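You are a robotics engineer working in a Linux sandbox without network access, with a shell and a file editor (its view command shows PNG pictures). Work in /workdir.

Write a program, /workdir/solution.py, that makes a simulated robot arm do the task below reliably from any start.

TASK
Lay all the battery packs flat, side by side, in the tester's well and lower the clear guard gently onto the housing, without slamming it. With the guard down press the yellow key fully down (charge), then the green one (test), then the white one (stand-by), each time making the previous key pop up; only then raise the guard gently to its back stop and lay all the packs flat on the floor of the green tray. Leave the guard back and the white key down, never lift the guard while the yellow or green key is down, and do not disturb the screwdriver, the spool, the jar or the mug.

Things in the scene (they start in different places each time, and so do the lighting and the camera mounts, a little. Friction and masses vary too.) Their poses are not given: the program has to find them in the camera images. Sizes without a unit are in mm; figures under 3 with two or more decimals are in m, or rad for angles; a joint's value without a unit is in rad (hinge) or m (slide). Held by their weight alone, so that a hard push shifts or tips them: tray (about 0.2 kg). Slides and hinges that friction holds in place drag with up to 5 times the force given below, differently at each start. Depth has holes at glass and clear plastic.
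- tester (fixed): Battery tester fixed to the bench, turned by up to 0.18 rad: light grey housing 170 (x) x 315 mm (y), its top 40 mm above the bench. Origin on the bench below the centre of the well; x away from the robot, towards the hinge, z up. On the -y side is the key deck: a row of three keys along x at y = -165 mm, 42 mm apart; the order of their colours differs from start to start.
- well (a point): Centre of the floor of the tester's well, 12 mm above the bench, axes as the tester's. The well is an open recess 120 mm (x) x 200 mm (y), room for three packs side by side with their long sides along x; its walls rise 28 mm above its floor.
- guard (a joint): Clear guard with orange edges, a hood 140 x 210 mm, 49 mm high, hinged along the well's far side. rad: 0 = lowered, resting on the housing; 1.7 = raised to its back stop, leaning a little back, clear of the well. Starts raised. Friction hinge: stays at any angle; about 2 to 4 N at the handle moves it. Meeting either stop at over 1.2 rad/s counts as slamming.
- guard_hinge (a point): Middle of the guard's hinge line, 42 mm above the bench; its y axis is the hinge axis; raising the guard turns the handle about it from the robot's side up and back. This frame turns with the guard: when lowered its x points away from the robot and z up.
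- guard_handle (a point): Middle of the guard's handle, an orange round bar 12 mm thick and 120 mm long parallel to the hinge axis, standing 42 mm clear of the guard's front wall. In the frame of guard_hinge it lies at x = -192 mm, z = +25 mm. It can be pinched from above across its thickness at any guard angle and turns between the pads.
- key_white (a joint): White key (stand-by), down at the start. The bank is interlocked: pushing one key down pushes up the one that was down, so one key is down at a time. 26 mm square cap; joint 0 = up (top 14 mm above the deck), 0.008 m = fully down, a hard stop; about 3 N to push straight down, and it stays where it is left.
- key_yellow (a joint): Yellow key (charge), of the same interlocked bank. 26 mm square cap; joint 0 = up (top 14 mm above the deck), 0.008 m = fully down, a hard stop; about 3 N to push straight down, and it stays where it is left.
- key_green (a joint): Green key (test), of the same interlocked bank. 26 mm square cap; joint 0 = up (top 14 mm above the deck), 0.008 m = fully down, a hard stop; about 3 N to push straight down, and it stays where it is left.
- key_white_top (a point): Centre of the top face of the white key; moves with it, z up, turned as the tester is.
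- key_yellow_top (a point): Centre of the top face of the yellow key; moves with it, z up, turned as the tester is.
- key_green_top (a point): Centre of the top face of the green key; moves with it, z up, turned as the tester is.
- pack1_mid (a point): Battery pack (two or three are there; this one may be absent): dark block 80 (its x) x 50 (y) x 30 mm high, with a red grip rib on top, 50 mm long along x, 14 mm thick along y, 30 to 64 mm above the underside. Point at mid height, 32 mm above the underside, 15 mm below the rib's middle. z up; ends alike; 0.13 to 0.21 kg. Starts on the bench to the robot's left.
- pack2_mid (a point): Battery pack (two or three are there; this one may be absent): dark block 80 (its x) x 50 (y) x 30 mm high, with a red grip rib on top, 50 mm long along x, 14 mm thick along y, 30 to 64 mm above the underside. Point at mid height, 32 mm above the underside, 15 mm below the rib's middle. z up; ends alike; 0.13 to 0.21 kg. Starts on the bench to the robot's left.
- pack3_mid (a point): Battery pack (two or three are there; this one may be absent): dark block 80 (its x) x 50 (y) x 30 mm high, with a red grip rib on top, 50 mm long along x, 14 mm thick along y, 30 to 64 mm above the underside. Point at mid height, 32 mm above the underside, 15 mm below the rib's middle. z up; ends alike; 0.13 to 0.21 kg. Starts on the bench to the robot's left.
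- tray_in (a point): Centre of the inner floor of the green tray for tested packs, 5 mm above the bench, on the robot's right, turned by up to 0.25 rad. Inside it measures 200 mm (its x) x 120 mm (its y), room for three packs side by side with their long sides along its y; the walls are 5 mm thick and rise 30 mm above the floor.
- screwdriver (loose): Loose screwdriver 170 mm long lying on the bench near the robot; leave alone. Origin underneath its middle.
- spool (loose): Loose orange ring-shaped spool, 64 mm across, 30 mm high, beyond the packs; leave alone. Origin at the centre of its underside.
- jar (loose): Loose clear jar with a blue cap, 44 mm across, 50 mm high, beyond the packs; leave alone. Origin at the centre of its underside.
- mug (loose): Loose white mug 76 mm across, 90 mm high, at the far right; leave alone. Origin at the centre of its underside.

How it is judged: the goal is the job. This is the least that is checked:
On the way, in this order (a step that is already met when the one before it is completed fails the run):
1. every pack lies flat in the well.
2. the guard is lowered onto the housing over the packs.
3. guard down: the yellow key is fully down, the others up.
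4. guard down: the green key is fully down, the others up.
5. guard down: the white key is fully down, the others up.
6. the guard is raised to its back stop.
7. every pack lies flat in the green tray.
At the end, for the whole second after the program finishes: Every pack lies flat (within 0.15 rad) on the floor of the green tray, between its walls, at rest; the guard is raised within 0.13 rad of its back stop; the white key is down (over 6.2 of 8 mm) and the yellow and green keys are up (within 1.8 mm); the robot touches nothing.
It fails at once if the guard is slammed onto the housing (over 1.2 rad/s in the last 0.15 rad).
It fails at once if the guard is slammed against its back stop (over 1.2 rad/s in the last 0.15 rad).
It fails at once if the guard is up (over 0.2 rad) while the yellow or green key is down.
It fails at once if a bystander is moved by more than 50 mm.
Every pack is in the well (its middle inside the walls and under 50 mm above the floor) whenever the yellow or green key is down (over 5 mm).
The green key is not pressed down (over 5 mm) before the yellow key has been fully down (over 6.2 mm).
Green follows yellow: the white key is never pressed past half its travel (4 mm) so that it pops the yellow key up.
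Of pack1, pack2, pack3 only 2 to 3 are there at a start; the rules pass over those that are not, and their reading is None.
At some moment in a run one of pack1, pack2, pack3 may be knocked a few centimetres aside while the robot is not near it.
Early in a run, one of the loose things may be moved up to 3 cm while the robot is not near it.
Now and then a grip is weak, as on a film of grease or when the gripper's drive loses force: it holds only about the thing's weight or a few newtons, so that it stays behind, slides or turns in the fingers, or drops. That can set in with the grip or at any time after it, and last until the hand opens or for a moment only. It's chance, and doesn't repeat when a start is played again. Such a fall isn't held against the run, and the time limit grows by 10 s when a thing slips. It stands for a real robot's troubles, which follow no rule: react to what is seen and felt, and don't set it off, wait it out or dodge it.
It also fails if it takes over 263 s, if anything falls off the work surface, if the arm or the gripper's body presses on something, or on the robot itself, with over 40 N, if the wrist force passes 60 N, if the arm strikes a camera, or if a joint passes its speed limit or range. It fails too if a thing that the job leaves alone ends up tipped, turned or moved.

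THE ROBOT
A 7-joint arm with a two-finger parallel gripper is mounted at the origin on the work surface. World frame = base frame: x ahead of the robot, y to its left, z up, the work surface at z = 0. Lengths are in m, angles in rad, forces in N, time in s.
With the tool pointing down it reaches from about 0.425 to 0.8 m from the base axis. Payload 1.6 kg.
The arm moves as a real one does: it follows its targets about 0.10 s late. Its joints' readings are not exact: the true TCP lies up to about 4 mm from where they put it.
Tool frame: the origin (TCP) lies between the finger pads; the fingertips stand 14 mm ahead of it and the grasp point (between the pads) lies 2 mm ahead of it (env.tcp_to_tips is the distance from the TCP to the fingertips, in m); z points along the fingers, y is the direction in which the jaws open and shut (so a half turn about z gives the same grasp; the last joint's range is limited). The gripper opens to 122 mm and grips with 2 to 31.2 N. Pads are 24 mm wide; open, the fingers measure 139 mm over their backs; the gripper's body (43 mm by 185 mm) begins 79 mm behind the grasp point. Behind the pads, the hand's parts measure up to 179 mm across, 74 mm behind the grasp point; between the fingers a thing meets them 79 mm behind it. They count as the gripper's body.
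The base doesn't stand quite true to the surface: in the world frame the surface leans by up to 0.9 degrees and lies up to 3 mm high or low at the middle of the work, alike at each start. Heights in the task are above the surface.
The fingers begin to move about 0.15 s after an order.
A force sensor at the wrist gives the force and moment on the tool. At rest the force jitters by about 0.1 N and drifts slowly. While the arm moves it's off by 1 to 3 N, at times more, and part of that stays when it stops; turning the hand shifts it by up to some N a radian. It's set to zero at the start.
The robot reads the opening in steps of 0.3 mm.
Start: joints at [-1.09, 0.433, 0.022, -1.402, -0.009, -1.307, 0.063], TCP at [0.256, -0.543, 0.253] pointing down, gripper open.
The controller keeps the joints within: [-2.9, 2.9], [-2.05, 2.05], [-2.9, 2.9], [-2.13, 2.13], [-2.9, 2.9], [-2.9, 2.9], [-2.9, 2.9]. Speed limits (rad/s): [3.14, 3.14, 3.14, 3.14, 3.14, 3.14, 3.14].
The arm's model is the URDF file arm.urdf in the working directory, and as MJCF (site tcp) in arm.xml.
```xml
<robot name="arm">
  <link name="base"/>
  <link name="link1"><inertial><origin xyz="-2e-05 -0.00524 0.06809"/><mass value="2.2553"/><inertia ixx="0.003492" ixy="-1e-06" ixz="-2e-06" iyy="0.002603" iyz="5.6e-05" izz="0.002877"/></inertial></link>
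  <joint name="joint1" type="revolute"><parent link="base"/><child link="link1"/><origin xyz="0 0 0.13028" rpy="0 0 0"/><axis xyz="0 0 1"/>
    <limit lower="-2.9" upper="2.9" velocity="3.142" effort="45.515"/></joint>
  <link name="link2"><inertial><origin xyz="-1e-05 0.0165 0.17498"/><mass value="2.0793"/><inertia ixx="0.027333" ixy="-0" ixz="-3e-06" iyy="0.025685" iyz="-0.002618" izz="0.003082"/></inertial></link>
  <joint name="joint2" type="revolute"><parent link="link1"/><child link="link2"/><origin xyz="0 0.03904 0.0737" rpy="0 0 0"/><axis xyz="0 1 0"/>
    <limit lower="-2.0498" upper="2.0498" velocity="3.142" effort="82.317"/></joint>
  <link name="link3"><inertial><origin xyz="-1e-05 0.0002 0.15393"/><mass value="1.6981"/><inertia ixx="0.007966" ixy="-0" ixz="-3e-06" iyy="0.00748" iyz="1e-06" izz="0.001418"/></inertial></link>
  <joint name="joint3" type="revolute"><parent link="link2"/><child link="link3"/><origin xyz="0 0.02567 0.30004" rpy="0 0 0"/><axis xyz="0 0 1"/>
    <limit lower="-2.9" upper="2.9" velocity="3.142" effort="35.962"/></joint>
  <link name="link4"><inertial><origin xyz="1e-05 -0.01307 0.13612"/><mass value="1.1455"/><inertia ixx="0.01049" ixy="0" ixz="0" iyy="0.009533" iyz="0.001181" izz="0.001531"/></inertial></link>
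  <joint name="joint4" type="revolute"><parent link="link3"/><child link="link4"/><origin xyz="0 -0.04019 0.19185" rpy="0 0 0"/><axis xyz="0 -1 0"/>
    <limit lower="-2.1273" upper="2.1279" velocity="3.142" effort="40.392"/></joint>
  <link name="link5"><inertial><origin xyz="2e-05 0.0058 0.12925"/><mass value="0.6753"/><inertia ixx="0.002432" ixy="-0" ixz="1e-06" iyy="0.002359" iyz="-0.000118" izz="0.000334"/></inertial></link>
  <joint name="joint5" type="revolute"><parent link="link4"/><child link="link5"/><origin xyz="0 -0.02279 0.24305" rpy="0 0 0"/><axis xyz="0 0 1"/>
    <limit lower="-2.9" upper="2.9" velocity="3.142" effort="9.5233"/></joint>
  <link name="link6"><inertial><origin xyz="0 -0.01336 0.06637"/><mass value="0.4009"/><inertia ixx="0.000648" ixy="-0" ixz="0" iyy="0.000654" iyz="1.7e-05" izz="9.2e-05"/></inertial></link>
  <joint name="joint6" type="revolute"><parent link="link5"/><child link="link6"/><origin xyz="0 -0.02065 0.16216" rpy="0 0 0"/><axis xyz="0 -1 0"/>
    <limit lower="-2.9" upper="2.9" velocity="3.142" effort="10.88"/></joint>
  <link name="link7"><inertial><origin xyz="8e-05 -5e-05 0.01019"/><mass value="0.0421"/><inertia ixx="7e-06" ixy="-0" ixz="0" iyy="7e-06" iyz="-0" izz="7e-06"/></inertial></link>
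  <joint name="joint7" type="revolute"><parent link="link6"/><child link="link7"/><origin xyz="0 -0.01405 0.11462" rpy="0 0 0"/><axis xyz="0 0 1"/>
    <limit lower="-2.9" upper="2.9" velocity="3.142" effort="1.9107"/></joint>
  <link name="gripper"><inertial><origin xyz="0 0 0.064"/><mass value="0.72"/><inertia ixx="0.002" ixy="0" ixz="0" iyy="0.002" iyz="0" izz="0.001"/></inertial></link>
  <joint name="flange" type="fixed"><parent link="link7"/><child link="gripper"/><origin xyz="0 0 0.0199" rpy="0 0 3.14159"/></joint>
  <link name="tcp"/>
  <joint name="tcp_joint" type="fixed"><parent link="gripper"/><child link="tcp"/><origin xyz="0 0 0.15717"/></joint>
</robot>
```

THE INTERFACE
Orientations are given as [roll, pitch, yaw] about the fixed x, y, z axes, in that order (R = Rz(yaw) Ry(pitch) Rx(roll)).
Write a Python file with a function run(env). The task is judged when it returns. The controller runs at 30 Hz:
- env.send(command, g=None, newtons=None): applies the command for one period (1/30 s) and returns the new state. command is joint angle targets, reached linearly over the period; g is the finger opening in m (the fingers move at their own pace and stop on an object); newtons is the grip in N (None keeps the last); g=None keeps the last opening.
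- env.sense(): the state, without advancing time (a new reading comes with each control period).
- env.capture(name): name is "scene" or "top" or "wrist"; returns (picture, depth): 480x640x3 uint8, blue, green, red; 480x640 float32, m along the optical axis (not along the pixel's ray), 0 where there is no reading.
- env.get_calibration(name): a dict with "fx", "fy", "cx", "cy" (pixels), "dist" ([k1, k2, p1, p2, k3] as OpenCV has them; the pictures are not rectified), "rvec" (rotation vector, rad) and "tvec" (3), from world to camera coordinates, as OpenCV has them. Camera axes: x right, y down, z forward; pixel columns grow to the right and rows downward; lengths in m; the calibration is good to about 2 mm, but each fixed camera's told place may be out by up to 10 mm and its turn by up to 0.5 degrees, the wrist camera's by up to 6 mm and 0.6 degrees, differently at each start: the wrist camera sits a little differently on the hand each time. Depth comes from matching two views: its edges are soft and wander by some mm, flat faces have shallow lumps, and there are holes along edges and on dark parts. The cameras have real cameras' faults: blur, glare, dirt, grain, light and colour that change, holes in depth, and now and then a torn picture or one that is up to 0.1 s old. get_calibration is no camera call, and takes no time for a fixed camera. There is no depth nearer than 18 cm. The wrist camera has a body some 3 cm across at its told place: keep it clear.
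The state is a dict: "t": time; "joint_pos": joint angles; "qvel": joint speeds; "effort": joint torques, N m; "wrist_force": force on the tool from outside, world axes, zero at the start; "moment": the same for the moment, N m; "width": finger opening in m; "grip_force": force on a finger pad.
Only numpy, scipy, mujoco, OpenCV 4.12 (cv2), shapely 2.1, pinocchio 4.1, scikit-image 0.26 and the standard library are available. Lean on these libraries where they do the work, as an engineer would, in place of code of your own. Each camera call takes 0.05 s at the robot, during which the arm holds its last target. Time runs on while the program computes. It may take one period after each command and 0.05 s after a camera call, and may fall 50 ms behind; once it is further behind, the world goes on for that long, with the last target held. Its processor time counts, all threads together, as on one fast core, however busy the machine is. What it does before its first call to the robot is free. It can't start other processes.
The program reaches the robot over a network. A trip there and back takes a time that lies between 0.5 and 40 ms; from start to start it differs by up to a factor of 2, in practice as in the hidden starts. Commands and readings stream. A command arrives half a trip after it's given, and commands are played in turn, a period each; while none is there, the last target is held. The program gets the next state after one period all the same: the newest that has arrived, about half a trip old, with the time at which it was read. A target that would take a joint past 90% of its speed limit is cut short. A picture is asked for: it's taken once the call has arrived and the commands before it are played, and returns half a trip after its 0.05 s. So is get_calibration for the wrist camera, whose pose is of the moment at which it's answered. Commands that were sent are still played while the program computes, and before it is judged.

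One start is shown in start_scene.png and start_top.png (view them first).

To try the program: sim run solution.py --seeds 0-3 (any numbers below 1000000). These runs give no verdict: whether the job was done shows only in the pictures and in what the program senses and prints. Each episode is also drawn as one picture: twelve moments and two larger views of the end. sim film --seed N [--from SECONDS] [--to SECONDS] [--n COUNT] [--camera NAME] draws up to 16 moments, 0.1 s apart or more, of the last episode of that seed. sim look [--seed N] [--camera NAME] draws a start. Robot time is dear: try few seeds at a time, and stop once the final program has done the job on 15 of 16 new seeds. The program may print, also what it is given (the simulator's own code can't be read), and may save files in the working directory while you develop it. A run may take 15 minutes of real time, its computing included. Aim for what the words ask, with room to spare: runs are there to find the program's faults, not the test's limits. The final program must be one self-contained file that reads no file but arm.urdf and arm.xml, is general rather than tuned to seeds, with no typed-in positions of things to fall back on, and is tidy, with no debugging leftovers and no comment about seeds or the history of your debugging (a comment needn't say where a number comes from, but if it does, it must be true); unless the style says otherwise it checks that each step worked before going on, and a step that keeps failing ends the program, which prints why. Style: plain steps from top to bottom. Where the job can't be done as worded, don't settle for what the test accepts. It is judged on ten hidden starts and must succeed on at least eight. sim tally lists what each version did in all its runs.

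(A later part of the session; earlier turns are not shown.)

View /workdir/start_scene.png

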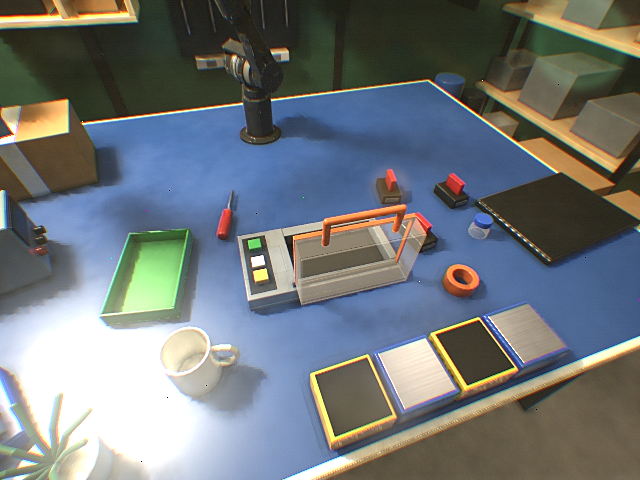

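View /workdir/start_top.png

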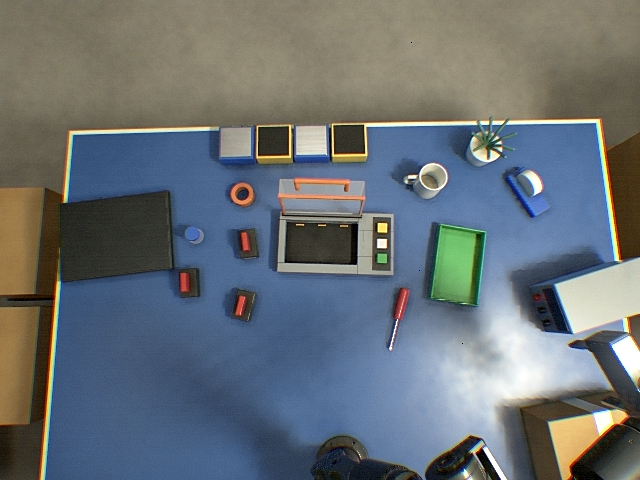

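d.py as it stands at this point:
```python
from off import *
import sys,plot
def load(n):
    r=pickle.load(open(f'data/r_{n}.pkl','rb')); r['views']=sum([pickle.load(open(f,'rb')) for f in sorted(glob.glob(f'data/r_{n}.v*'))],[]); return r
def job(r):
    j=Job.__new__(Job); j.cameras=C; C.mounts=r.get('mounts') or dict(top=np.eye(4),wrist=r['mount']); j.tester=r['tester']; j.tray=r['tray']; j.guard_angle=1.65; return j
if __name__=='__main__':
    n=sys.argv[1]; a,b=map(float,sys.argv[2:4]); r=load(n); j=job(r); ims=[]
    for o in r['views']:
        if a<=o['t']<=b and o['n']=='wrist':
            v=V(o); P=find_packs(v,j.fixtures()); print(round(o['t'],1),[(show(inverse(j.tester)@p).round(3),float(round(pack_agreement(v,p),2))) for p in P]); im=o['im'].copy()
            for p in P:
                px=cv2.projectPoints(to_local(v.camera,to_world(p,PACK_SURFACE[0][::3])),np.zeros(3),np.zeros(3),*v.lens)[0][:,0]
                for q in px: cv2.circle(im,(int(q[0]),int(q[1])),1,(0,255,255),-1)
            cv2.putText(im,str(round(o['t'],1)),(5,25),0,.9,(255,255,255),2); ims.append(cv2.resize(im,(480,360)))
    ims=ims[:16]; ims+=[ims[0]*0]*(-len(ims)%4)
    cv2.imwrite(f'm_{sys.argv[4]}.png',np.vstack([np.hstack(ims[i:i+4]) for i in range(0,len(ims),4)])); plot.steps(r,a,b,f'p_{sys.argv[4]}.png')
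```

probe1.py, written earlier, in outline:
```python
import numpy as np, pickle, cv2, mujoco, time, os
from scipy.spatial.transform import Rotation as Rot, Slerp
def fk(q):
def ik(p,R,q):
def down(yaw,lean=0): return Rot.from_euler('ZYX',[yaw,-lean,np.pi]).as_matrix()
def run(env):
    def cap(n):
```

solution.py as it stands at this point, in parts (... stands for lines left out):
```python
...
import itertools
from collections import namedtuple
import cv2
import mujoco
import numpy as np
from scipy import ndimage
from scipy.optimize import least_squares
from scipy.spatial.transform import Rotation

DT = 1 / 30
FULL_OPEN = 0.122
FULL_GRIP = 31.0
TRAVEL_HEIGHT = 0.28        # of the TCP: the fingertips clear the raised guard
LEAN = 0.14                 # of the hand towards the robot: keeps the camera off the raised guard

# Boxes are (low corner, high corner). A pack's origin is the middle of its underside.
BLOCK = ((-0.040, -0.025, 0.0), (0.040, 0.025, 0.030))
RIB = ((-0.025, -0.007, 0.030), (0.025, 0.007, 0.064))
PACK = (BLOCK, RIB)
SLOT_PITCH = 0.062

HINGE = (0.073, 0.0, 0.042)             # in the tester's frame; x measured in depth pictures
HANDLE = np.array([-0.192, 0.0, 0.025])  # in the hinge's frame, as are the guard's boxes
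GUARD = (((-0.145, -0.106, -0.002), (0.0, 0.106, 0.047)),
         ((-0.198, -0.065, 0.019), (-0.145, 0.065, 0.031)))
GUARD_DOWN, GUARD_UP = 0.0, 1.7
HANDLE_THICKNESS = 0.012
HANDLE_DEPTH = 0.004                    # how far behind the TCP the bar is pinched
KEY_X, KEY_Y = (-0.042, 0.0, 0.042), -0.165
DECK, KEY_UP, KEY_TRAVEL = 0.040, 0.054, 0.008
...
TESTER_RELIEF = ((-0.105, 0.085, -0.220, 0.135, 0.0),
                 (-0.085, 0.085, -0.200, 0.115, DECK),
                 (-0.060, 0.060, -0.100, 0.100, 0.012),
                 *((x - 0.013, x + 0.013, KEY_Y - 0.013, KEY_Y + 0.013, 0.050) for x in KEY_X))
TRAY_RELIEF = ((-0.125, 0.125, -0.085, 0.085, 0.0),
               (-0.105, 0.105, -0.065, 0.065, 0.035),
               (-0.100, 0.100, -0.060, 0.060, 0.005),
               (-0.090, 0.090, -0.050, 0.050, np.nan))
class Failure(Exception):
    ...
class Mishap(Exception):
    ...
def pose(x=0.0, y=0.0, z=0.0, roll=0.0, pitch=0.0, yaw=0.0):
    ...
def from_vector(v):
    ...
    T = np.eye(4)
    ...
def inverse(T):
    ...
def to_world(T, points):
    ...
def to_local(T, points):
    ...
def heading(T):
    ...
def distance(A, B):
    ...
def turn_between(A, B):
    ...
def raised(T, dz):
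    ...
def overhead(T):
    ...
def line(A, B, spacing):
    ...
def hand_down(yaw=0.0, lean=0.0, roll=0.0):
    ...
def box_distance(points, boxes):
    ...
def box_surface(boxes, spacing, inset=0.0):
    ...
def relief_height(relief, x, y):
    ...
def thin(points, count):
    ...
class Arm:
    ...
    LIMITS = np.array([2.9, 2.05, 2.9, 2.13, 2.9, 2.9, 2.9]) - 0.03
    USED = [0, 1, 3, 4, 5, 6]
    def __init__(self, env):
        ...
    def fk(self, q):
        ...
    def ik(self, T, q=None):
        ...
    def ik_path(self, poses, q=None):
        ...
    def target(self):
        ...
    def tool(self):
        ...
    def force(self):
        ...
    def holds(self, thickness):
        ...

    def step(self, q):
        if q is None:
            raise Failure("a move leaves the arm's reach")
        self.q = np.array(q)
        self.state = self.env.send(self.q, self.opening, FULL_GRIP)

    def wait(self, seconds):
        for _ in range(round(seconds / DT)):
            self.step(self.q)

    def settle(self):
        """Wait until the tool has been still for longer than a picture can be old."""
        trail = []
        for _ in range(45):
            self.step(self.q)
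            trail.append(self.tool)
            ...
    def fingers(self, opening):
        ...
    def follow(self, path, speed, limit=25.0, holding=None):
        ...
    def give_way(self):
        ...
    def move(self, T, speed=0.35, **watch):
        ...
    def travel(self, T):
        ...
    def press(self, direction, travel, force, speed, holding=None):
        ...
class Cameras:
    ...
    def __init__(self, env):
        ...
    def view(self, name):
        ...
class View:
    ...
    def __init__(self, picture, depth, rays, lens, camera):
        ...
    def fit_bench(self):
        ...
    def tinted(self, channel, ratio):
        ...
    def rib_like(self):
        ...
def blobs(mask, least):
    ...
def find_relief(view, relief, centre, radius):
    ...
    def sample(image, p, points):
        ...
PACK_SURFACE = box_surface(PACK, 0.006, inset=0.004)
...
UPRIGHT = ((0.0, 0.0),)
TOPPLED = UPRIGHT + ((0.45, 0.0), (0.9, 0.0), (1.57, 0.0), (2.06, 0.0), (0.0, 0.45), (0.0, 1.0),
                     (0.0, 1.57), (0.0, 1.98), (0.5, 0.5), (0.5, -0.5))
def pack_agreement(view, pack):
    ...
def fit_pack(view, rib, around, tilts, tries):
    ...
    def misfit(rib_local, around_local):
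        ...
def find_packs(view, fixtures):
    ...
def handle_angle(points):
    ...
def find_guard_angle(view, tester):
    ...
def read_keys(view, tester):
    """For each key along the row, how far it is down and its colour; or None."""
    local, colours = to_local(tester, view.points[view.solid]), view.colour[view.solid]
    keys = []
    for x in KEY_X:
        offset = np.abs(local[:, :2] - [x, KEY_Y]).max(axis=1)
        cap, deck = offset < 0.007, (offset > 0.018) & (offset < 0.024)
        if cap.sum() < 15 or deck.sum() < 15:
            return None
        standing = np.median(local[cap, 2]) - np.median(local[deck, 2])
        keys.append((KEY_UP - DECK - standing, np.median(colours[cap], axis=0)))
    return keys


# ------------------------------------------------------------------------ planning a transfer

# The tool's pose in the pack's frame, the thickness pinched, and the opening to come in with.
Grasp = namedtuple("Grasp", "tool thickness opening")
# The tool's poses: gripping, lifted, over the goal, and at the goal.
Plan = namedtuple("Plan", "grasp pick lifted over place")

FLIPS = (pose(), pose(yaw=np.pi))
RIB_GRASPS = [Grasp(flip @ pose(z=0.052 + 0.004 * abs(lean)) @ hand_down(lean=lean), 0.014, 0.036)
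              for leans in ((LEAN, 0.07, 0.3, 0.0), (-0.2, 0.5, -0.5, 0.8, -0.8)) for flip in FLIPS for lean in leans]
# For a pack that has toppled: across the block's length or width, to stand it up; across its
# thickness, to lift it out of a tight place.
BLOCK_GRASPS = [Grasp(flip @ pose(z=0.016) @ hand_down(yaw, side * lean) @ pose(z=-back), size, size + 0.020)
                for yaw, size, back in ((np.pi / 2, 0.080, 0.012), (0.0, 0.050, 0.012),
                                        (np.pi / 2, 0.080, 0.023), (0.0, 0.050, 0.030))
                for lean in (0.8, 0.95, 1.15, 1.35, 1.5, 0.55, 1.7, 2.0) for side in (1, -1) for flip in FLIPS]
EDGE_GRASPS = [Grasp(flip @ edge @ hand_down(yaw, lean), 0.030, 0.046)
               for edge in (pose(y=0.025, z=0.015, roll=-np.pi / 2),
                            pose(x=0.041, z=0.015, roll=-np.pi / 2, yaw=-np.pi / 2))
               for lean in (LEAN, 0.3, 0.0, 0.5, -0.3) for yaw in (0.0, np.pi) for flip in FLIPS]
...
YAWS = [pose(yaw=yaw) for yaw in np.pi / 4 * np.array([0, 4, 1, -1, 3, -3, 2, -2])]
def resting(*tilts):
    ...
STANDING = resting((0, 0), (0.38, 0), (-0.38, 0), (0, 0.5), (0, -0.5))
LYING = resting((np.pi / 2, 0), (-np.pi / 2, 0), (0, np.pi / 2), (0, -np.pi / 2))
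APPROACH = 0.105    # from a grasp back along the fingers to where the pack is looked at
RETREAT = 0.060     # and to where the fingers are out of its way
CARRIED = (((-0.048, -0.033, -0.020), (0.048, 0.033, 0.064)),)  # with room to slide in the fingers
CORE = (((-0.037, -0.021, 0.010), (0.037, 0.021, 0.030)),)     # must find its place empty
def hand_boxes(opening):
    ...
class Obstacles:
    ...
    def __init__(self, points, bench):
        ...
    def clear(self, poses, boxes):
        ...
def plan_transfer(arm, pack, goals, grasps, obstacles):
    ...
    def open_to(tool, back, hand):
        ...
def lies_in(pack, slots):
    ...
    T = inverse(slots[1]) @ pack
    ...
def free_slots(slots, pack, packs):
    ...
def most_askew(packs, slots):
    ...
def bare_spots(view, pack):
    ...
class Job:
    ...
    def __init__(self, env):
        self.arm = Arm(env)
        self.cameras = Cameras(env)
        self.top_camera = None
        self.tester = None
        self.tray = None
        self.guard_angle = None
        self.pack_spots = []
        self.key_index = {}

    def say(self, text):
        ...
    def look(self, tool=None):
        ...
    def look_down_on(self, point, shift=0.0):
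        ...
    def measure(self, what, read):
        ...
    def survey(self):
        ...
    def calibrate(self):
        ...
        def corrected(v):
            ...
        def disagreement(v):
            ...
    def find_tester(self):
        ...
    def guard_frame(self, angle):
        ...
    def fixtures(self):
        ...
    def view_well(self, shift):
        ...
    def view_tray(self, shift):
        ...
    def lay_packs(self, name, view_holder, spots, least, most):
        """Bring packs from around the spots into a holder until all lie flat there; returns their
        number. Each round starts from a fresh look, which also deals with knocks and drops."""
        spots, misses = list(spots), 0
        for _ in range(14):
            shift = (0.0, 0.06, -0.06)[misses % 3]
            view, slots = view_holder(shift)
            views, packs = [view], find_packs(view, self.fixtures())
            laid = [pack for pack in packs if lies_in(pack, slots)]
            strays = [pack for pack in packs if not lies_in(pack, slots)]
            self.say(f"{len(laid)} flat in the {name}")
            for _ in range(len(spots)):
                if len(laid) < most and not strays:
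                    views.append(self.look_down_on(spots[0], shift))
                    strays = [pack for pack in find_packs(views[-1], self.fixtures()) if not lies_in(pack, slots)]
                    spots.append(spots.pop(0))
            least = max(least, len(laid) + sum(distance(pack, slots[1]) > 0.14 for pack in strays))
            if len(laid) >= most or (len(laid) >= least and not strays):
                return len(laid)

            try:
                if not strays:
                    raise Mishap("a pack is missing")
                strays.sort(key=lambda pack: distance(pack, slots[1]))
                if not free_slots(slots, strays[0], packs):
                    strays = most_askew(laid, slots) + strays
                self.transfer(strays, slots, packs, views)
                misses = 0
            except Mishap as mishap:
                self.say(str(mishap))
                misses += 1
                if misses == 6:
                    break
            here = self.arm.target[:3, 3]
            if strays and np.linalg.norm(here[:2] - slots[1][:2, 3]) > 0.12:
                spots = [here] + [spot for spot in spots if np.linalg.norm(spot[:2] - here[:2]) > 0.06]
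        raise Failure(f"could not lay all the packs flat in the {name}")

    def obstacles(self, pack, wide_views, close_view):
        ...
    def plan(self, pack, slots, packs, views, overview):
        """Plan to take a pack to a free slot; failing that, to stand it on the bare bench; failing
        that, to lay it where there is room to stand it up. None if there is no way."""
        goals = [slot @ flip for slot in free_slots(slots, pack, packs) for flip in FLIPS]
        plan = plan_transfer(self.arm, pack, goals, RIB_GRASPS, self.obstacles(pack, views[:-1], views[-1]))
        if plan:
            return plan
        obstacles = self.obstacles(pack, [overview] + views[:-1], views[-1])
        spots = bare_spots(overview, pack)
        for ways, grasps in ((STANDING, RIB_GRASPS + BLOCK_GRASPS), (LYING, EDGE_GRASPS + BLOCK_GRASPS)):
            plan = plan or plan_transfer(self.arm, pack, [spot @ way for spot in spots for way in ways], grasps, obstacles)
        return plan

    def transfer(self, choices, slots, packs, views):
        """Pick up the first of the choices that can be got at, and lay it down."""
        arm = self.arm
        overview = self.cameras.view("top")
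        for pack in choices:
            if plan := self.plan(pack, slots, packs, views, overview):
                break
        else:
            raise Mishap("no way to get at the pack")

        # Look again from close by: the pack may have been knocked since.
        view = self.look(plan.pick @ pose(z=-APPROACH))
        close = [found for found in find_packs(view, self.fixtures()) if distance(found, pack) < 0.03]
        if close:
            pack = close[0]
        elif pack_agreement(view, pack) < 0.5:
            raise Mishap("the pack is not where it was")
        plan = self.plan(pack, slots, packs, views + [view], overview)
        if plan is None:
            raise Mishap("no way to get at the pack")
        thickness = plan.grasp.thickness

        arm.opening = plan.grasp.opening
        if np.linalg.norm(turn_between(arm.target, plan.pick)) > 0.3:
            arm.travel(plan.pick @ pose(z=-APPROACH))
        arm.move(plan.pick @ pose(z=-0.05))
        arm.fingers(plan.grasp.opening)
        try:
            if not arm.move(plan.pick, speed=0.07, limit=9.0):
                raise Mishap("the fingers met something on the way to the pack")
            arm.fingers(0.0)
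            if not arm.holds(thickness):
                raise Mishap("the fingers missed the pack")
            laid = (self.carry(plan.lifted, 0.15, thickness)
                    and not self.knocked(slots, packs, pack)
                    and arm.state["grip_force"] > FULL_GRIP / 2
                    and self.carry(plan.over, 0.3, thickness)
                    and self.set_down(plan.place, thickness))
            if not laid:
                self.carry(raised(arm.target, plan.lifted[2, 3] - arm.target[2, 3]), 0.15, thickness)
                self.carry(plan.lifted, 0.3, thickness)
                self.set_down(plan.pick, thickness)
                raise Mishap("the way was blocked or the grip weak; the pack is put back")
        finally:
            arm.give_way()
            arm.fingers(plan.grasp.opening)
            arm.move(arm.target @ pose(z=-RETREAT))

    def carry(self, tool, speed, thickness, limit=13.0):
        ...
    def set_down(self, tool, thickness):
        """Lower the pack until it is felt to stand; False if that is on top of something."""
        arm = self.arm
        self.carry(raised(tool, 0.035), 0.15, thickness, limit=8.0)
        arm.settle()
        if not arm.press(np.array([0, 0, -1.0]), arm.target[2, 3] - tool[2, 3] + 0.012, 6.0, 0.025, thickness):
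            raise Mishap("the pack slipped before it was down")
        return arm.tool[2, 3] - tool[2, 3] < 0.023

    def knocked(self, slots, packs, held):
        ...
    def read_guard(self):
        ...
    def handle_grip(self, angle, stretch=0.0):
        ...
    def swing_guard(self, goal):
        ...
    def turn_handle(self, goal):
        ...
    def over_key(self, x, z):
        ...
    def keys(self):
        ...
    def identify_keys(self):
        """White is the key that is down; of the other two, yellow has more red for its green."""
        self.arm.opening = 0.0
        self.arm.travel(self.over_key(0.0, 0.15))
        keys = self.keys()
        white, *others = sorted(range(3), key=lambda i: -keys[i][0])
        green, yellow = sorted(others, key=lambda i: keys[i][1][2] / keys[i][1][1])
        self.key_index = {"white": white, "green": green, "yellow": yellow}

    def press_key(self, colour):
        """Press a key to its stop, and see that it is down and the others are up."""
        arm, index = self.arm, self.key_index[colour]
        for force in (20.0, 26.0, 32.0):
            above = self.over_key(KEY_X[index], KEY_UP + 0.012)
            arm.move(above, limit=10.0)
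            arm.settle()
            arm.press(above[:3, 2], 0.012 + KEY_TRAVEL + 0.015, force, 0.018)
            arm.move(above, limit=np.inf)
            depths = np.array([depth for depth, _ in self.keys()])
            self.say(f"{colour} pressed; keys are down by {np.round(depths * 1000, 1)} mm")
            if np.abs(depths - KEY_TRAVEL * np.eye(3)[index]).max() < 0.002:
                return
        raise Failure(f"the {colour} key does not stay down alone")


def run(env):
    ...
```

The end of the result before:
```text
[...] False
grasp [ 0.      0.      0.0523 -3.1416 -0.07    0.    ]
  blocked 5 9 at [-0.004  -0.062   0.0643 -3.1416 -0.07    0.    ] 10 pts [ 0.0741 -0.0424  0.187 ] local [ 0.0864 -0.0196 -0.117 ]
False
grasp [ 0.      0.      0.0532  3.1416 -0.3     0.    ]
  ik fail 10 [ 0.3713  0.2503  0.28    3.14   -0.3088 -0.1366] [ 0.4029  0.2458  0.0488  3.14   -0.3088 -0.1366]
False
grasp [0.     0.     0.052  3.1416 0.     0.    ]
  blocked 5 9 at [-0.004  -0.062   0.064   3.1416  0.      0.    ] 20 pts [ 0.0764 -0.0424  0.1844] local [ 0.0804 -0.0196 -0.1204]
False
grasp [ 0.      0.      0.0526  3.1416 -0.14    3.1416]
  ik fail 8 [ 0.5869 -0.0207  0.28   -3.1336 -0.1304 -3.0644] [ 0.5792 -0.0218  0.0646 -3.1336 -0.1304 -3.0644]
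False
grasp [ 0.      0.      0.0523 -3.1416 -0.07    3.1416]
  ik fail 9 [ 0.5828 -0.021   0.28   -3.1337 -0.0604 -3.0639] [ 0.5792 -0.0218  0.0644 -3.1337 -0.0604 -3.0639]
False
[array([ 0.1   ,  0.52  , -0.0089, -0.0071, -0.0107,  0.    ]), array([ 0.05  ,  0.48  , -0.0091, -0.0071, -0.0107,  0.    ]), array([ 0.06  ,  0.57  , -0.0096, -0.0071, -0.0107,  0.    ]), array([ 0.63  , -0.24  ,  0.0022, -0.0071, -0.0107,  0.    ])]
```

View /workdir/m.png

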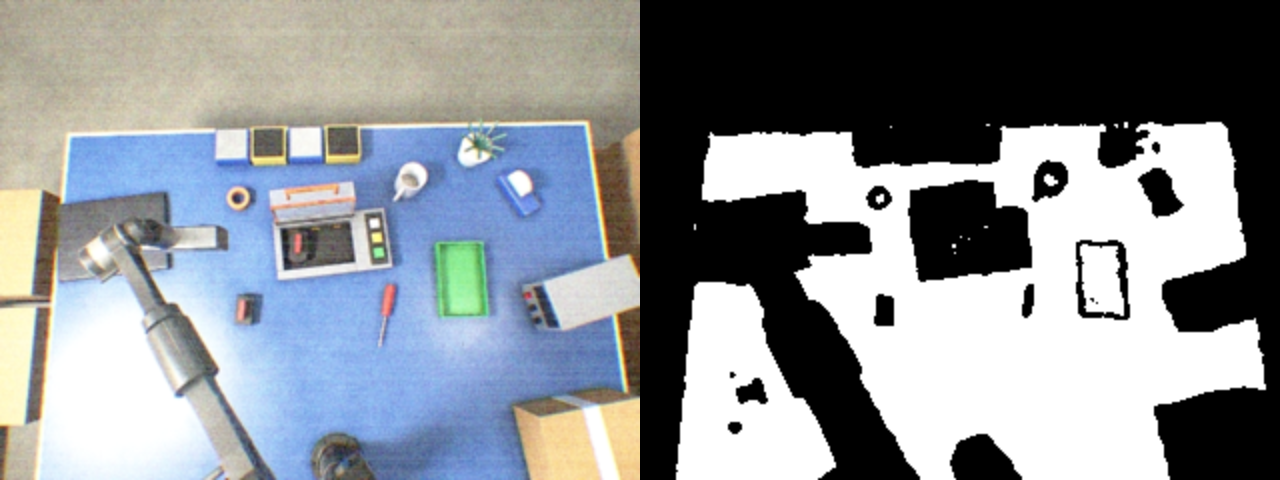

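```bash
cd /workdir; cat > k.py <<'E'
from d import *
from probe1 import fk
r=load('5810_472'); 
for a,b in ((84.5,88),(90,93.5),(95.5,98.6)):
    print('--')
    for q,g,s in [x for x in r['steps'] if a<x[2]['t']<b][::3]:
        p=to_local(r['tester'],fk(s['joint_pos'])[0]); 
        if p[2]<.072: print(round(s['t'],1),(p*1000-[0,-165,14]).round(1),s['wrist_force'].round(1))
E
python k.py
```

```text
--
85.8 [ 0.   0.1 57.4] [ 0.4 -1.2 -0.2]
85.9 [ 0.   0.1 55.5] [ 0.4 -0.8 -0.2]
86.0 [ 0.   0.1 53.7] [ 0.5 -1.3  0. ]
86.1 [ 0.   0.1 52.2] [-0.  -0.9  1.4]
86.2 [ 0.   0.1 50.9] [-0.1 -0.3  2.1]
86.3 [ 0.   0.1 49. ] [-0.7 -0.7  2.8]
86.4 [-0.   0.1 47.1] [-0.6 -1.1  2.8]
86.5 [-0.   0.1 45.2] [-0.7 -0.7  2.8]
86.6 [-0.   0.1 44.7] [-2.4  0.1  8.2]
86.7 [-0.   0.1 44.5] [-3.6  0.5 11.7]
86.8 [-0.   0.1 44.4] [-4.1  0.6 12.9]
86.9 [-0.   0.1 44.4] [-4.4  0.5 13.8]
87.0 [-0.   0.1 44.3] [-4.7  0.7 14.9]
87.1 [-0.   0.1 44.3] [-5.1  0.6 16. ]
87.2 [-0.   0.1 44.2] [-5.5  0.7 17.1]
87.3 [-0.   0.1 44.2] [-6.   0.8 18.3]
87.4 [-0.   0.1 44.1] [-6.4  0.7 19.4]
87.5 [-0.   0.1 44.1] [-6.6  1.1 20.4]
87.6 [-0.   0.2 44.1] [-6.2  0.8 19.5]
87.7 [-0.   0.2 44.2] [-3.7  0.1 16.1]
87.8 [-0.   0.1 44.8] [ 0.5 -2.6  1.7]
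87.9 [-5.9 -0.7 48.8] [ 0.5 -1.1 -1. ]
--
91.2 [-42.   -0.   56.7] [ 0.2 -1.5 -0.5]
91.3 [-42.   -0.   54.9] [ 0.7 -1.1 -0.4]
91.4 [-42.    0.   53.1] [-0.2 -0.9 -0.2]
91.5 [-42.  -0.  52.] [-0.7 -0.5  2.7]
91.6 [-42.   -0.   50.1] [-0.7 -0.7  2.2]
91.7 [-42.   -0.   48.2] [-0.6 -0.8  2.5]
91.8 [-42.   -0.   46.4] [-0.7 -0.8  2.8]
91.9 [-42.   -0.1  44.7] [-0.7 -0.6  4. ]
92.0 [-42.   -0.   44.4] [-2.5  0.  10.5]
92.1 [-42.   -0.1  44.3] [-3.7  0.1 13. ]
92.2 [-42.   -0.1  44.3] [-4.3  0.5 14.2]
92.3 [-42.   -0.   44.3] [-4.5  0.5 15.6]
92.4 [-42.   -0.   44.2] [-5.   0.8 16.7]
92.5 [-42.   -0.   44.2] [-5.4  0.6 18.3]
92.6 [-42.   -0.   44.2] [-5.9  0.8 19.4]
92.7 [-42.   -0.   44.2] [-6.   0.9 20.4]
92.8 [-42.    0.   44.2] [-5.4  0.7 19.2]
92.9 [-42.    0.   44.3] [-0.9 -1.4  9.5]
93.0 [-44.3  -0.7  45.7] [-0.1 -1.6 -0.7]
93.1 [-47.    0.2  53.1] [-0.7 -0.9  0.2]
--
96.2 [43.2  0.3 57.4] [ 0.4 -0.4 -0.4]
96.3 [42.7  0.3 55.3] [ 0.5 -0.5 -0. ]
96.4 [42.4  0.3 53.3] [ 0.4 -1.2 -0.4]
96.5 [42.3  0.3 52. ] [ 0.3 -0.9  1.7]
96.6 [42.3  0.3 50.7] [ 0.2 -0.5  2.5]
96.7 [42.3  0.3 48.7] [ 0.8 -1.3  2.2]
96.8 [42.3  0.3 46.8] [ 0.1 -1.   2.8]
96.9 [42.3  0.3 44.9] [-0.  -0.9  3.1]
97.0 [42.3  0.3 44. ] [ 0.2 -0.5  5.5]
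97.1 [42.3  0.3 44. ] [-1.3 -0.2 10. ]
97.2 [42.3  0.3 43.9] [-2.   0.2 11.6]
97.3 [42.3  0.3 43.9] [-2.2  0.3 12.8]
97.4 [42.3  0.3 43.9] [-2.5  0.4 13.8]
97.5 [42.3  0.3 43.9] [-2.8  0.2 14.9]
97.6 [42.3  0.3 43.8] [-3.2  0.5 16.1]
97.7 [42.3  0.3 43.8] [-3.9  0.6 17. ]
97.8 [42.3  0.3 43.8] [-4.1  0.5 18.3]
97.9 [42.3  0.3 43.8] [-4.5  0.6 19.3]
98.0 [42.3  0.3 43.7] [-4.7  0.8 20.2]
98.1 [42.3  0.3 43.7] [-4.8  0.6 20.3]
98.2 [42.3  0.3 43.8] [-2.2 -0.  17.3]
98.3 [42.2  0.3 44.1] [ 2.8 -1.8  1.3]
98.4 [34.1 -0.4 47. ] [-2.2 -1.5  0.4]
98.5 [38.6  0.3 55.9] [ 0.3 -0.4  1.5]
```

```bash
cd /workdir; python - <<'E'
s=open('solution.py').read()
def rep(a,b):
    global s
    assert s.count(a)==1,(a,s.count(a)); s=s.replace(a,b)
def between(a,b,new):
    global s
    i=s.index(a); j=s.index(b,i); s=s[:i]+new+s[j:]
between("RIB_GRASPS = [","# For a pack that has toppled",'''# Leaning towards the robot and pinching on its side of the middle both keep the camera off the
# raised guard; close to the base there is less room to lean. The steep leans are for tilted packs.
RIB_GRASPS = [Grasp(flip @ pose(x, 0.0, 0.052 + 0.004 * abs(lean)) @ hand_down(lean=lean), 0.014, 0.036)
              for options in (((0.14, -0.004), (0.1, -0.008), (0.05, -0.012), (0.0, -0.012), (0.3, 0.0)),
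                              ((0.0, 0.0), (-0.2, 0.0), (0.5, 0.0), (-0.5, 0.0), (0.8, 0.0), (-0.8, 0.0)))
              for flip in FLIPS for lean, x in options]
''')
rep("LEAN = 0.14                 # of the hand towards the robot: keeps the camera off the raised guard\n","")
rep("for lean in (LEAN, 0.3, 0.0, 0.5, -0.3)","for lean in (0.15, 0.3, 0.0, 0.5, -0.3)")
rep("        goals = [slot @ flip for slot in free_slots(slots, pack, packs) for flip in FLIPS]\n",
"        goals = [slot @ pose(x) @ flip for slot in free_slots(slots, pack, packs) for x in (0.0, -0.007) for flip in FLIPS]\n")
rep('''            views, packs = [view], find_packs(view, self.fixtures())
''','''            overview = self.cameras.view("top")
            views, packs = [view], find_packs(view, self.fixtures())
''')
rep('''        arm = self.arm
        overview = self.cameras.view("top")
''','''        arm = self.arm
''')
rep("self.transfer(strays, slots, packs, views)","self.transfer(strays, slots, packs, views, overview)")
rep("def transfer(self, choices, slots, packs, views):","def transfer(self, choices, slots, packs, views, overview):")
rep("        self.key_index = {}\n","        self.key_index = {}\n        self.key_zero = 0.0\n")
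rep('''"yellow": yellow}
''','''"yellow": yellow}
        self.key_zero = (keys[green][0] + keys[yellow][0]) / 2
''')
rep("for force in (20.0, 26.0, 32.0):","for force in (15.0, 24.0, 32.0):")
rep("for depth, _ in self.keys()])","for depth, _ in self.keys()]) - self.key_zero")
rep("max() < 0.002:","max() < 0.0016:")
rep('''    def wait(self, seconds):
        for _ in range(round(seconds / DT)):
            self.step(self.q)

''','')
open('solution.py','w').write(s)
E
python dbg.py | head -20; sed -n '/^# ---.* the steps/,$p' solution.py; awk 'length>120{print FILENAME": "FNR": "length}' solution.py; wc -l solution.py
```

```text
1.5918505213653382 [ 0.579   0.0399 -0.0004 -0.0079 -0.0096  0.0783]
[array([-0.004, -0.062,  0.012, -0.   ,  0.   , -0.   ])]
grasp [-0.004   0.      0.0526  3.1416 -0.14    0.    ]
  ik fail 10 [ 0.3835  0.2486  0.28    3.1401 -0.1488 -0.1368] [ 0.3989  0.2463  0.0482  3.1401 -0.1488 -0.1368]
False
grasp [-0.008   0.      0.0524  3.1416 -0.1     0.    ]
  blocked 1 18 at [-0.0672  0.0532  0.0664  0.0018  0.0008 -0.0886] 3 pts [-0.0197  0.0604  0.0593] local [ 0.0467  0.0114 -0.0071]
  blocked 1 18 at [-0.058   0.0365  0.0812  0.0015  0.0007 -0.076 ] 20 pts [-0.0137  0.0584  0.072 ] local [ 0.0425  0.0251 -0.0092]
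True
grasp [-0.012   0.      0.0522  3.1416 -0.05    0.    ]
  blocked 1 18 at [-0.0672  0.0532  0.0664  0.0018  0.0008 -0.0886] 3 pts [-0.0197  0.0604  0.0593] local [ 0.0467  0.0114 -0.0071]
  blocked 1 18 at [-0.058   0.0365  0.0812  0.0015  0.0007 -0.076 ] 20 pts [-0.0137  0.0584  0.072 ] local [ 0.0425  0.0251 -0.0092]
True
grasp [-0.012   0.      0.052   3.1416  0.      0.    ]
  blocked 5 9 at [-0.016  -0.062   0.064   3.1416  0.      0.    ] 15 pts [ 0.074  -0.0424  0.1836] local [ 0.09   -0.0196 -0.1196]
False
grasp [ 0.      0.      0.0532  3.1416 -0.3     0.    ]
  ik fail 10 [ 0.3713  0.2503  0.28    3.14   -0.3088 -0.1366] [ 0.4029  0.2458  0.0488  3.14   -0.3088 -0.1366]
False
grasp [ 0.004  -0.      0.0526  3.1416 -0.14    3.1416]
# ----------------------------------------------------------------------------------- the steps

class Job:
    """The steps of the job, and what has been learnt of the scene."""

    def __init__(self, env):
        self.arm = Arm(env)
        self.cameras = Cameras(env)
        self.top_camera = None
        self.tester = None
        self.tray = None
        self.guard_angle = None
        self.pack_spots = []
        self.key_index = {}
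        self.key_zero = 0.0

    def say(self, text):
        print(f"{self.arm.state['t']:6.1f} s  {text}")

    def look(self, tool=None):
        """A wrist view with the hand at rest, from the given tool pose or from where it is."""
        if tool is not None:
            self.arm.travel(tool)
        self.arm.settle()
        return self.cameras.view("wrist")

    def look_down_on(self, point, shift=0.0):
        """A wide view of a place on the bench."""
        self.arm.opening = FULL_OPEN
        return self.look(pose(point[0] - 0.03, point[1] + shift, TRAVEL_HEIGHT) @ hand_down(lean=0.1))

    def measure(self, what, read):
        """Read something from a wrist view, taking further pictures if it cannot be made out."""
        for _ in range(4):
            view = self.look()
            result = read(view)
            if result is not None:
                return result, view
        raise Failure(f"cannot make out {what}")

    # ---- finding things

    def survey(self):
        """Find the tester, the tray and the packs roughly, from the top camera."""
        for _ in range(5):
            view = self.cameras.view("top")
            self.tester = find_relief(view, TESTER_RELIEF, (0.6, 0.0), 0.3)
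            if self.tester is None:
                continue
            self.top_camera = view.camera
            radius = np.hypot(view.level[..., 0], view.level[..., 1])
            in_reach = view.valid & (radius > 0.35) & (radius < 0.78)
            side = to_local(self.tester, view.points)[..., 1]
            green = in_reach & view.tinted(1, 1.1) & (np.abs(view.height) < 0.045) & (side < -0.21)
            ribs = blobs(in_reach & view.rib_like() & (view.height > 0.035) & (side > 0.13), 4)
            if green.sum() > 30 and ribs:
                self.tray = pose(*np.median(view.points[green][:, :2], axis=0))
                spots = [view.points[rib].mean(axis=0) for rib in sorted(ribs, key=np.sum)[-3:]]
                self.pack_spots = sorted(spots, key=lambda spot: np.linalg.norm(spot - self.tester[:3, 3]))
                return
        raise Failure("the top camera does not show the tester, the tray and the packs")

    def calibrate(self):
        """Measure the tester with the hand turned three ways, and correct the camera's mount so
        that the three agree."""
        cameras, testers = [], []
        for yaw in (-np.pi / 2, 0.0, np.pi / 2):
            self.arm.travel(self.tester @ pose(-0.04 * np.cos(yaw), -0.04, TRAVEL_HEIGHT + 0.01) @ hand_down(yaw))
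            tester, view = self.measure("the tester", lambda v: find_relief(v, TESTER_RELIEF, self.tester[:3, 3], 0.05))
            cameras.append(view.camera)
            testers.append(inverse(view.camera) @ tester)
        marks = np.array([[x, y, DECK] for x in (-0.1, 0.1) for y in (-0.15, 0.1)])

        def corrected(v):
            return [camera @ from_vector(v) @ tester for camera, tester in zip(cameras, testers)]

        def disagreement(v):
            seen = np.array([to_world(T, marks) for T in corrected(v)])
            return np.r_[(seen - seen.mean(axis=0)).ravel() / 0.001, v[:3] / 0.003, v[3:] / 0.006]

        fit = least_squares(disagreement, np.zeros(6), x_scale=0.003)
        spread = np.abs(fit.fun[:-6]).max()
        if spread > 5:
            return False
        self.cameras.mounts["wrist"] = from_vector(fit.x)
        testers = np.array(corrected(fit.x))
        self.tester = from_vector([*testers[:, :3, 3].mean(axis=0),
                                   *Rotation.from_matrix(testers[:, :3, :3]).mean().as_rotvec()])
        self.say(f"tester found; its three views agree to {spread:.1f} mm")
        return True

    def find_tester(self):
        """Measure the tester and its guard, and bring the top camera into line with that."""
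        rough = self.tester
        if not any(self.calibrate() for _ in range(3)):
            raise Failure("the wrist camera's views of the tester do not agree")
        self.cameras.mounts["top"] = inverse(self.top_camera) @ self.tester @ inverse(rough) @ self.top_camera
        self.read_guard()

    def guard_frame(self, angle):
        return self.tester @ pose(*HINGE, pitch=angle)

    def fixtures(self):
        """(pose, boxes) of the tester, its guard and the tray."""
        housing = (((-0.085, -0.200, 0), (0.085, -0.100, DECK)), ((-0.085, 0.100, 0), (0.085, 0.115, DECK)),
                   ((-0.085, -0.100, 0), (-0.060, 0.100, DECK)), ((0.060, -0.100, 0), (0.085, 0.100, DECK)),
                   ((-0.060, -0.100, 0), (0.060, 0.100, 0.012)),
                   ((-0.055, KEY_Y - 0.013, DECK), (0.055, KEY_Y + 0.013, KEY_UP)))
        tray = (((-0.105, -0.065, 0), (0.105, -0.060, 0.035)), ((-0.105, 0.060, 0), (0.105, 0.065, 0.035)),
                ((-0.105, -0.060, 0), (-0.100, 0.060, 0.035)), ((0.100, -0.060, 0), (0.105, 0.060, 0.035)),
                ((-0.100, -0.060, 0), (0.100, 0.060, 0.005)))
        return [(self.tester, housing), (self.guard_frame(self.guard_angle), GUARD), (self.tray, tray)]

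    # ---- the packs

    def view_well(self, shift):
        """A view of the well, and the three places for packs in it."""
        view = self.look_down_on(self.tester[:3, 3], shift)
        return view, [self.tester @ pose(-0.004, i * SLOT_PITCH, 0.012) for i in (-1, 0, 1)]

    def view_tray(self, shift):
        """A view of the tray, which may have been pushed, and the three places for packs in it."""
        self.arm.opening = FULL_OPEN
        self.arm.travel(pose(self.tray[0, 3] - 0.03, self.tray[1, 3] + shift, TRAVEL_HEIGHT) @ hand_down(lean=0.1))
        self.tray, view = self.measure("the tray", lambda v: find_relief(v, TRAY_RELIEF, self.tray[:3, 3], 0.08))
        return view, [self.tray @ pose(i * SLOT_PITCH, 0.0, 0.005, yaw=-np.pi / 2) for i in (-1, 0, 1)]

    def lay_packs(self, name, view_holder, spots, least, most):
        """Bring packs from around the spots into a holder until all lie flat there; returns their
        number. Each round starts from a fresh look, which also deals with knocks and drops."""
        spots, misses = list(spots), 0
        for _ in range(14):
            shift = (0.0, 0.06, -0.06)[misses % 3]
            view, slots = view_holder(shift)
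            overview = self.cameras.view("top")
            views, packs = [view], find_packs(view, self.fixtures())
            laid = [pack for pack in packs if lies_in(pack, slots)]
            strays = [pack for pack in packs if not lies_in(pack, slots)]
            self.say(f"{len(laid)} flat in the {name}")
            for _ in range(len(spots)):
                if len(laid) < most and not strays:
                    views.append(self.look_down_on(spots[0], shift))
                    strays = [pack for pack in find_packs(views[-1], self.fixtures()) if not lies_in(pack, slots)]
                    spots.append(spots.pop(0))
            least = max(least, len(laid) + sum(distance(pack, slots[1]) > 0.14 for pack in strays))
            if len(laid) >= most or (len(laid) >= least and not strays):
                return len(laid)

            try:
                if not strays:
                    raise Mishap("a pack is missing")
                strays.sort(key=lambda pack: distance(pack, slots[1]))
                if not free_slots(slots, strays[0], packs):
                    strays = most_askew(laid, slots) + strays
                self.transfer(strays, slots, packs, views, overview)
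                misses = 0
            except Mishap as mishap:
                self.say(str(mishap))
                misses += 1
                if misses == 6:
                    break
            here = self.arm.target[:3, 3]
            if strays and np.linalg.norm(here[:2] - slots[1][:2, 3]) > 0.12:
                spots = [here] + [spot for spot in spots if np.linalg.norm(spot[:2] - here[:2]) > 0.06]
        raise Failure(f"could not lay all the packs flat in the {name}")

    def obstacles(self, pack, wide_views, close_view):
        """All that was seen but the pack itself; near it, only the closest view is trusted."""
        clouds = [thin(view.points[view.solid & (view.height > 0.009) & (view.height < 0.2)], 3000)
                  for view in wide_views + [close_view]]
        clouds[:-1] = [cloud[np.linalg.norm(cloud - pack[:3, 3], axis=1) > 0.09] for cloud in clouds[:-1]]
        cloud = np.vstack(clouds)
        cloud = cloud[box_distance(to_local(pack, cloud), PACK) > 0.008]
        for frame, boxes in self.fixtures():
            cloud = cloud[box_distance(to_local(frame, cloud), boxes) > 0.007]
        surfaces = [to_world(frame, box_surface(boxes, 0.011)[0]) for frame, boxes in self.fixtures()]
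        return Obstacles(np.vstack([cloud] + surfaces), self.tester)

    def plan(self, pack, slots, packs, views, overview):
        """Plan to take a pack to a free slot; failing that, to stand it on the bare bench; failing
        that, to lay it where there is room to stand it up. None if there is no way."""
        goals = [slot @ pose(x) @ flip for slot in free_slots(slots, pack, packs) for x in (0.0, -0.007) for flip in FLIPS]
        plan = plan_transfer(self.arm, pack, goals, RIB_GRASPS, self.obstacles(pack, views[:-1], views[-1]))
        if plan:
            return plan
        obstacles = self.obstacles(pack, [overview] + views[:-1], views[-1])
        spots = bare_spots(overview, pack)
        for ways, grasps in ((STANDING, RIB_GRASPS + BLOCK_GRASPS), (LYING, EDGE_GRASPS + BLOCK_GRASPS)):
            plan = plan or plan_transfer(self.arm, pack, [spot @ way for spot in spots for way in ways], grasps, obstacles)
        return plan

    def transfer(self, choices, slots, packs, views, overview):
        """Pick up the first of the choices that can be got at, and lay it down."""
        arm = self.arm
        for pack in choices:
            if plan := self.plan(pack, slots, packs, views, overview):
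                break
        else:
            raise Mishap("no way to get at the pack")

        # Look again from close by: the pack may have been knocked since.
        view = self.look(plan.pick @ pose(z=-APPROACH))
        close = [found for found in find_packs(view, self.fixtures()) if distance(found, pack) < 0.03]
        if close:
            pack = close[0]
        elif pack_agreement(view, pack) < 0.5:
            raise Mishap("the pack is not where it was")
        plan = self.plan(pack, slots, packs, views + [view], overview)
        if plan is None:
            raise Mishap("no way to get at the pack")
        thickness = plan.grasp.thickness

        arm.opening = plan.grasp.opening
        if np.linalg.norm(turn_between(arm.target, plan.pick)) > 0.3:
            arm.travel(plan.pick @ pose(z=-APPROACH))
        arm.move(plan.pick @ pose(z=-0.05))
        arm.fingers(plan.grasp.opening)
        try:
            if not arm.move(plan.pick, speed=0.07, limit=9.0):
                raise Mishap("the fingers met something on the way to the pack")
            arm.fingers(0.0)
            if not arm.holds(thickness):
                raise Mishap("the fingers missed the pack")
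            laid = (self.carry(plan.lifted, 0.15, thickness)
                    and not self.knocked(slots, packs, pack)
                    and arm.state["grip_force"] > FULL_GRIP / 2
                    and self.carry(plan.over, 0.3, thickness)
                    and self.set_down(plan.place, thickness))
            if not laid:
                self.carry(raised(arm.target, plan.lifted[2, 3] - arm.target[2, 3]), 0.15, thickness)
                self.carry(plan.lifted, 0.3, thickness)
                self.set_down(plan.pick, thickness)
                raise Mishap("the way was blocked or the grip weak; the pack is put back")
        finally:
            arm.give_way()
            arm.fingers(plan.grasp.opening)
            arm.move(arm.target @ pose(z=-RETREAT))

    def carry(self, tool, speed, thickness, limit=13.0):
        """Move with a pack in hand; False if it runs into something."""
        arrived = self.arm.move(tool, speed, limit=limit, holding=thickness)
        if not self.arm.holds(thickness):
            raise Mishap("the pack slipped out of the fingers")
        return arrived

    def set_down(self, tool, thickness):
        """Lower the pack until it is felt to stand; False if that is on top of something."""
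        arm = self.arm
        self.carry(raised(tool, 0.035), 0.15, thickness, limit=8.0)
        arm.settle()
        if not arm.press(np.array([0, 0, -1.0]), arm.target[2, 3] - tool[2, 3] + 0.012, 6.0, 0.025, thickness):
            raise Mishap("the pack slipped before it was down")
        return arm.tool[2, 3] - tool[2, 3] < 0.023

    def knocked(self, slots, packs, held):
        """Whether the top camera shows a rib in the holder where there was none at the last look."""
        if distance(held, slots[1]) < 0.14:
            return False
        view = self.cameras.view("top")
        local = to_local(slots[1], view.points)
        inside = (np.abs(local[..., :2]) < (0.055, 0.095)).all(axis=-1) & (local[..., 2] > 0.025)
        known = [to_local(slots[1], to_world(pack, np.mean(RIB, axis=0))) for pack in packs]
        return any(all(abs(local[rib][:, 1].mean() - middle[1]) > 0.016 for middle in known)
                   for rib in blobs(inside & view.rib_like(), 8))

    # ---- the guard

    def read_guard(self):
        self.arm.travel(self.tester @ pose(z=0.33) @ hand_down(-np.pi / 2))
        self.guard_angle, _ = self.measure("the guard's handle", lambda v: find_guard_angle(v, self.tester))

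    def handle_grip(self, angle, stretch=0.0):
        """The tool pinching the handle from above, leaning outwards so that it stays in reach."""
        bar = to_world(pose(*HINGE, pitch=angle), HANDLE * (1 + stretch / np.linalg.norm(HANDLE)))
        return self.tester @ pose(*bar, pitch=0.1) @ hand_down(-np.pi / 2) @ pose(z=HANDLE_DEPTH)

    def swing_guard(self, goal):
        """Turn the guard to one of its stops, taking hold again as long as it is seen not to be there."""
        arm = self.arm
        for _ in range(5):
            grip = self.handle_grip(self.guard_angle)
            arm.opening = 0.040
            arm.travel(grip @ pose(z=-0.05))
            arm.settle()
            if arm.move(grip, speed=0.07, limit=9.0):
                arm.settle()
                self.turn_handle(goal)
            arm.give_way()
            arm.fingers(0.040)
            arm.move(arm.target @ pose(z=-0.05))
            self.read_guard()
            self.say(f"guard at {self.guard_angle:.2f} rad")
            if abs(self.guard_angle - goal) < 0.045:
                return
        raise Failure(f"the guard does not get to {goal} rad")

    def turn_handle(self, goal):
        """Pinch the handle and lead it round the hinge until the stop is felt or the grip fails.
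        The arm gives under the hinge's drag, so progress is read from where the tool is, and the
        circle's radius yields to the force along it."""
        arm = self.arm
        rest = arm.force
        arm.fingers(0.0)
        lead, sense = self.guard_angle, np.sign(goal - self.guard_angle)
        rate, stretch, drags = 0.0, 0.0, []
        while arm.holds(HANDLE_THICKNESS):
            angle = handle_angle(to_local(self.guard_frame(0.0), to_world(arm.tool, [0, 0, -HANDLE_DEPTH])))
            left = sense * (goal - angle)
            frame = self.guard_frame(angle)[:3, :3]
            outward = frame @ HANDLE / np.linalg.norm(HANDLE)
            force = arm.force - rest
            drag = -sense * force @ np.cross(frame[:, 1], outward)
            if left > 0.08:
                drags.append(drag)
            at_stop = left <= 0.08 and drag > (np.median(drags[-20:]) + 7.0 if len(drags) > 30 else 25.0)
            if at_stop or left < -0.06 or np.linalg.norm(force) > 36.0 or abs(lead - angle) > 0.35:
                return
            pull = force @ outward
            stretch += 0.001 * DT * (pull - np.clip(pull, -2.5, 2.5))
            rate = min(rate + 0.6 * DT, 0.45, max(0.08, 1.3 * (left - 0.03)))
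            lead += sense * rate * DT
            arm.step(arm.ik(self.handle_grip(lead, stretch), arm.q))

    # ---- the keys

    def over_key(self, x, z):
        return self.tester @ pose(x, KEY_Y, z) @ hand_down(-np.pi / 2) @ pose(z=-self.arm.env.tcp_to_tips)

    def keys(self):
        """Look at the keys from above the row."""
        self.arm.move(self.over_key(0.0, 0.15))
        return self.measure("the keys", lambda v: read_keys(v, self.tester))[0]

    def identify_keys(self):
        """White is the key that is down; of the other two, yellow has more red for its green."""
        self.arm.opening = 0.0
        self.arm.travel(self.over_key(0.0, 0.15))
        keys = self.keys()
        white, *others = sorted(range(3), key=lambda i: -keys[i][0])
        green, yellow = sorted(others, key=lambda i: keys[i][1][2] / keys[i][1][1])
        self.key_index = {"white": white, "green": green, "yellow": yellow}
        self.key_zero = (keys[green][0] + keys[yellow][0]) / 2

    def press_key(self, colour):
        """Press a key to its stop, and see that it is down and the others are up."""
        arm, index = self.arm, self.key_index[colour]
        for force in (15.0, 24.0, 32.0):
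            above = self.over_key(KEY_X[index], KEY_UP + 0.012)
            arm.move(above, limit=10.0)
            arm.settle()
            arm.press(above[:3, 2], 0.012 + KEY_TRAVEL + 0.015, force, 0.018)
            arm.move(above, limit=np.inf)
            depths = np.array([depth for depth, _ in self.keys()]) - self.key_zero
            self.say(f"{colour} pressed; keys are down by {np.round(depths * 1000, 1)} mm")
            if np.abs(depths - KEY_TRAVEL * np.eye(3)[index]).max() < 0.0016:
                return
        raise Failure(f"the {colour} key does not stay down alone")


def run(env):
    job = Job(env)
    try:
        job.survey()
        job.find_tester()
        count = job.lay_packs("well", job.view_well, job.pack_spots, least=2, most=3)
        job.swing_guard(GUARD_DOWN)
        job.identify_keys()
        job.press_key("yellow")
        job.press_key("green")
        job.press_key("white")
        job.swing_guard(GUARD_UP)
        job.lay_packs("tray", job.view_tray, [job.tester[:3, 3]], least=count, most=count)
        job.say("done")
    except Failure as failure:
        job.say(f"stopped: {failure}")
solution.py: 619: 121
solution.py: 845: 123
solution.py: 852: 123
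1038 solution.py
```

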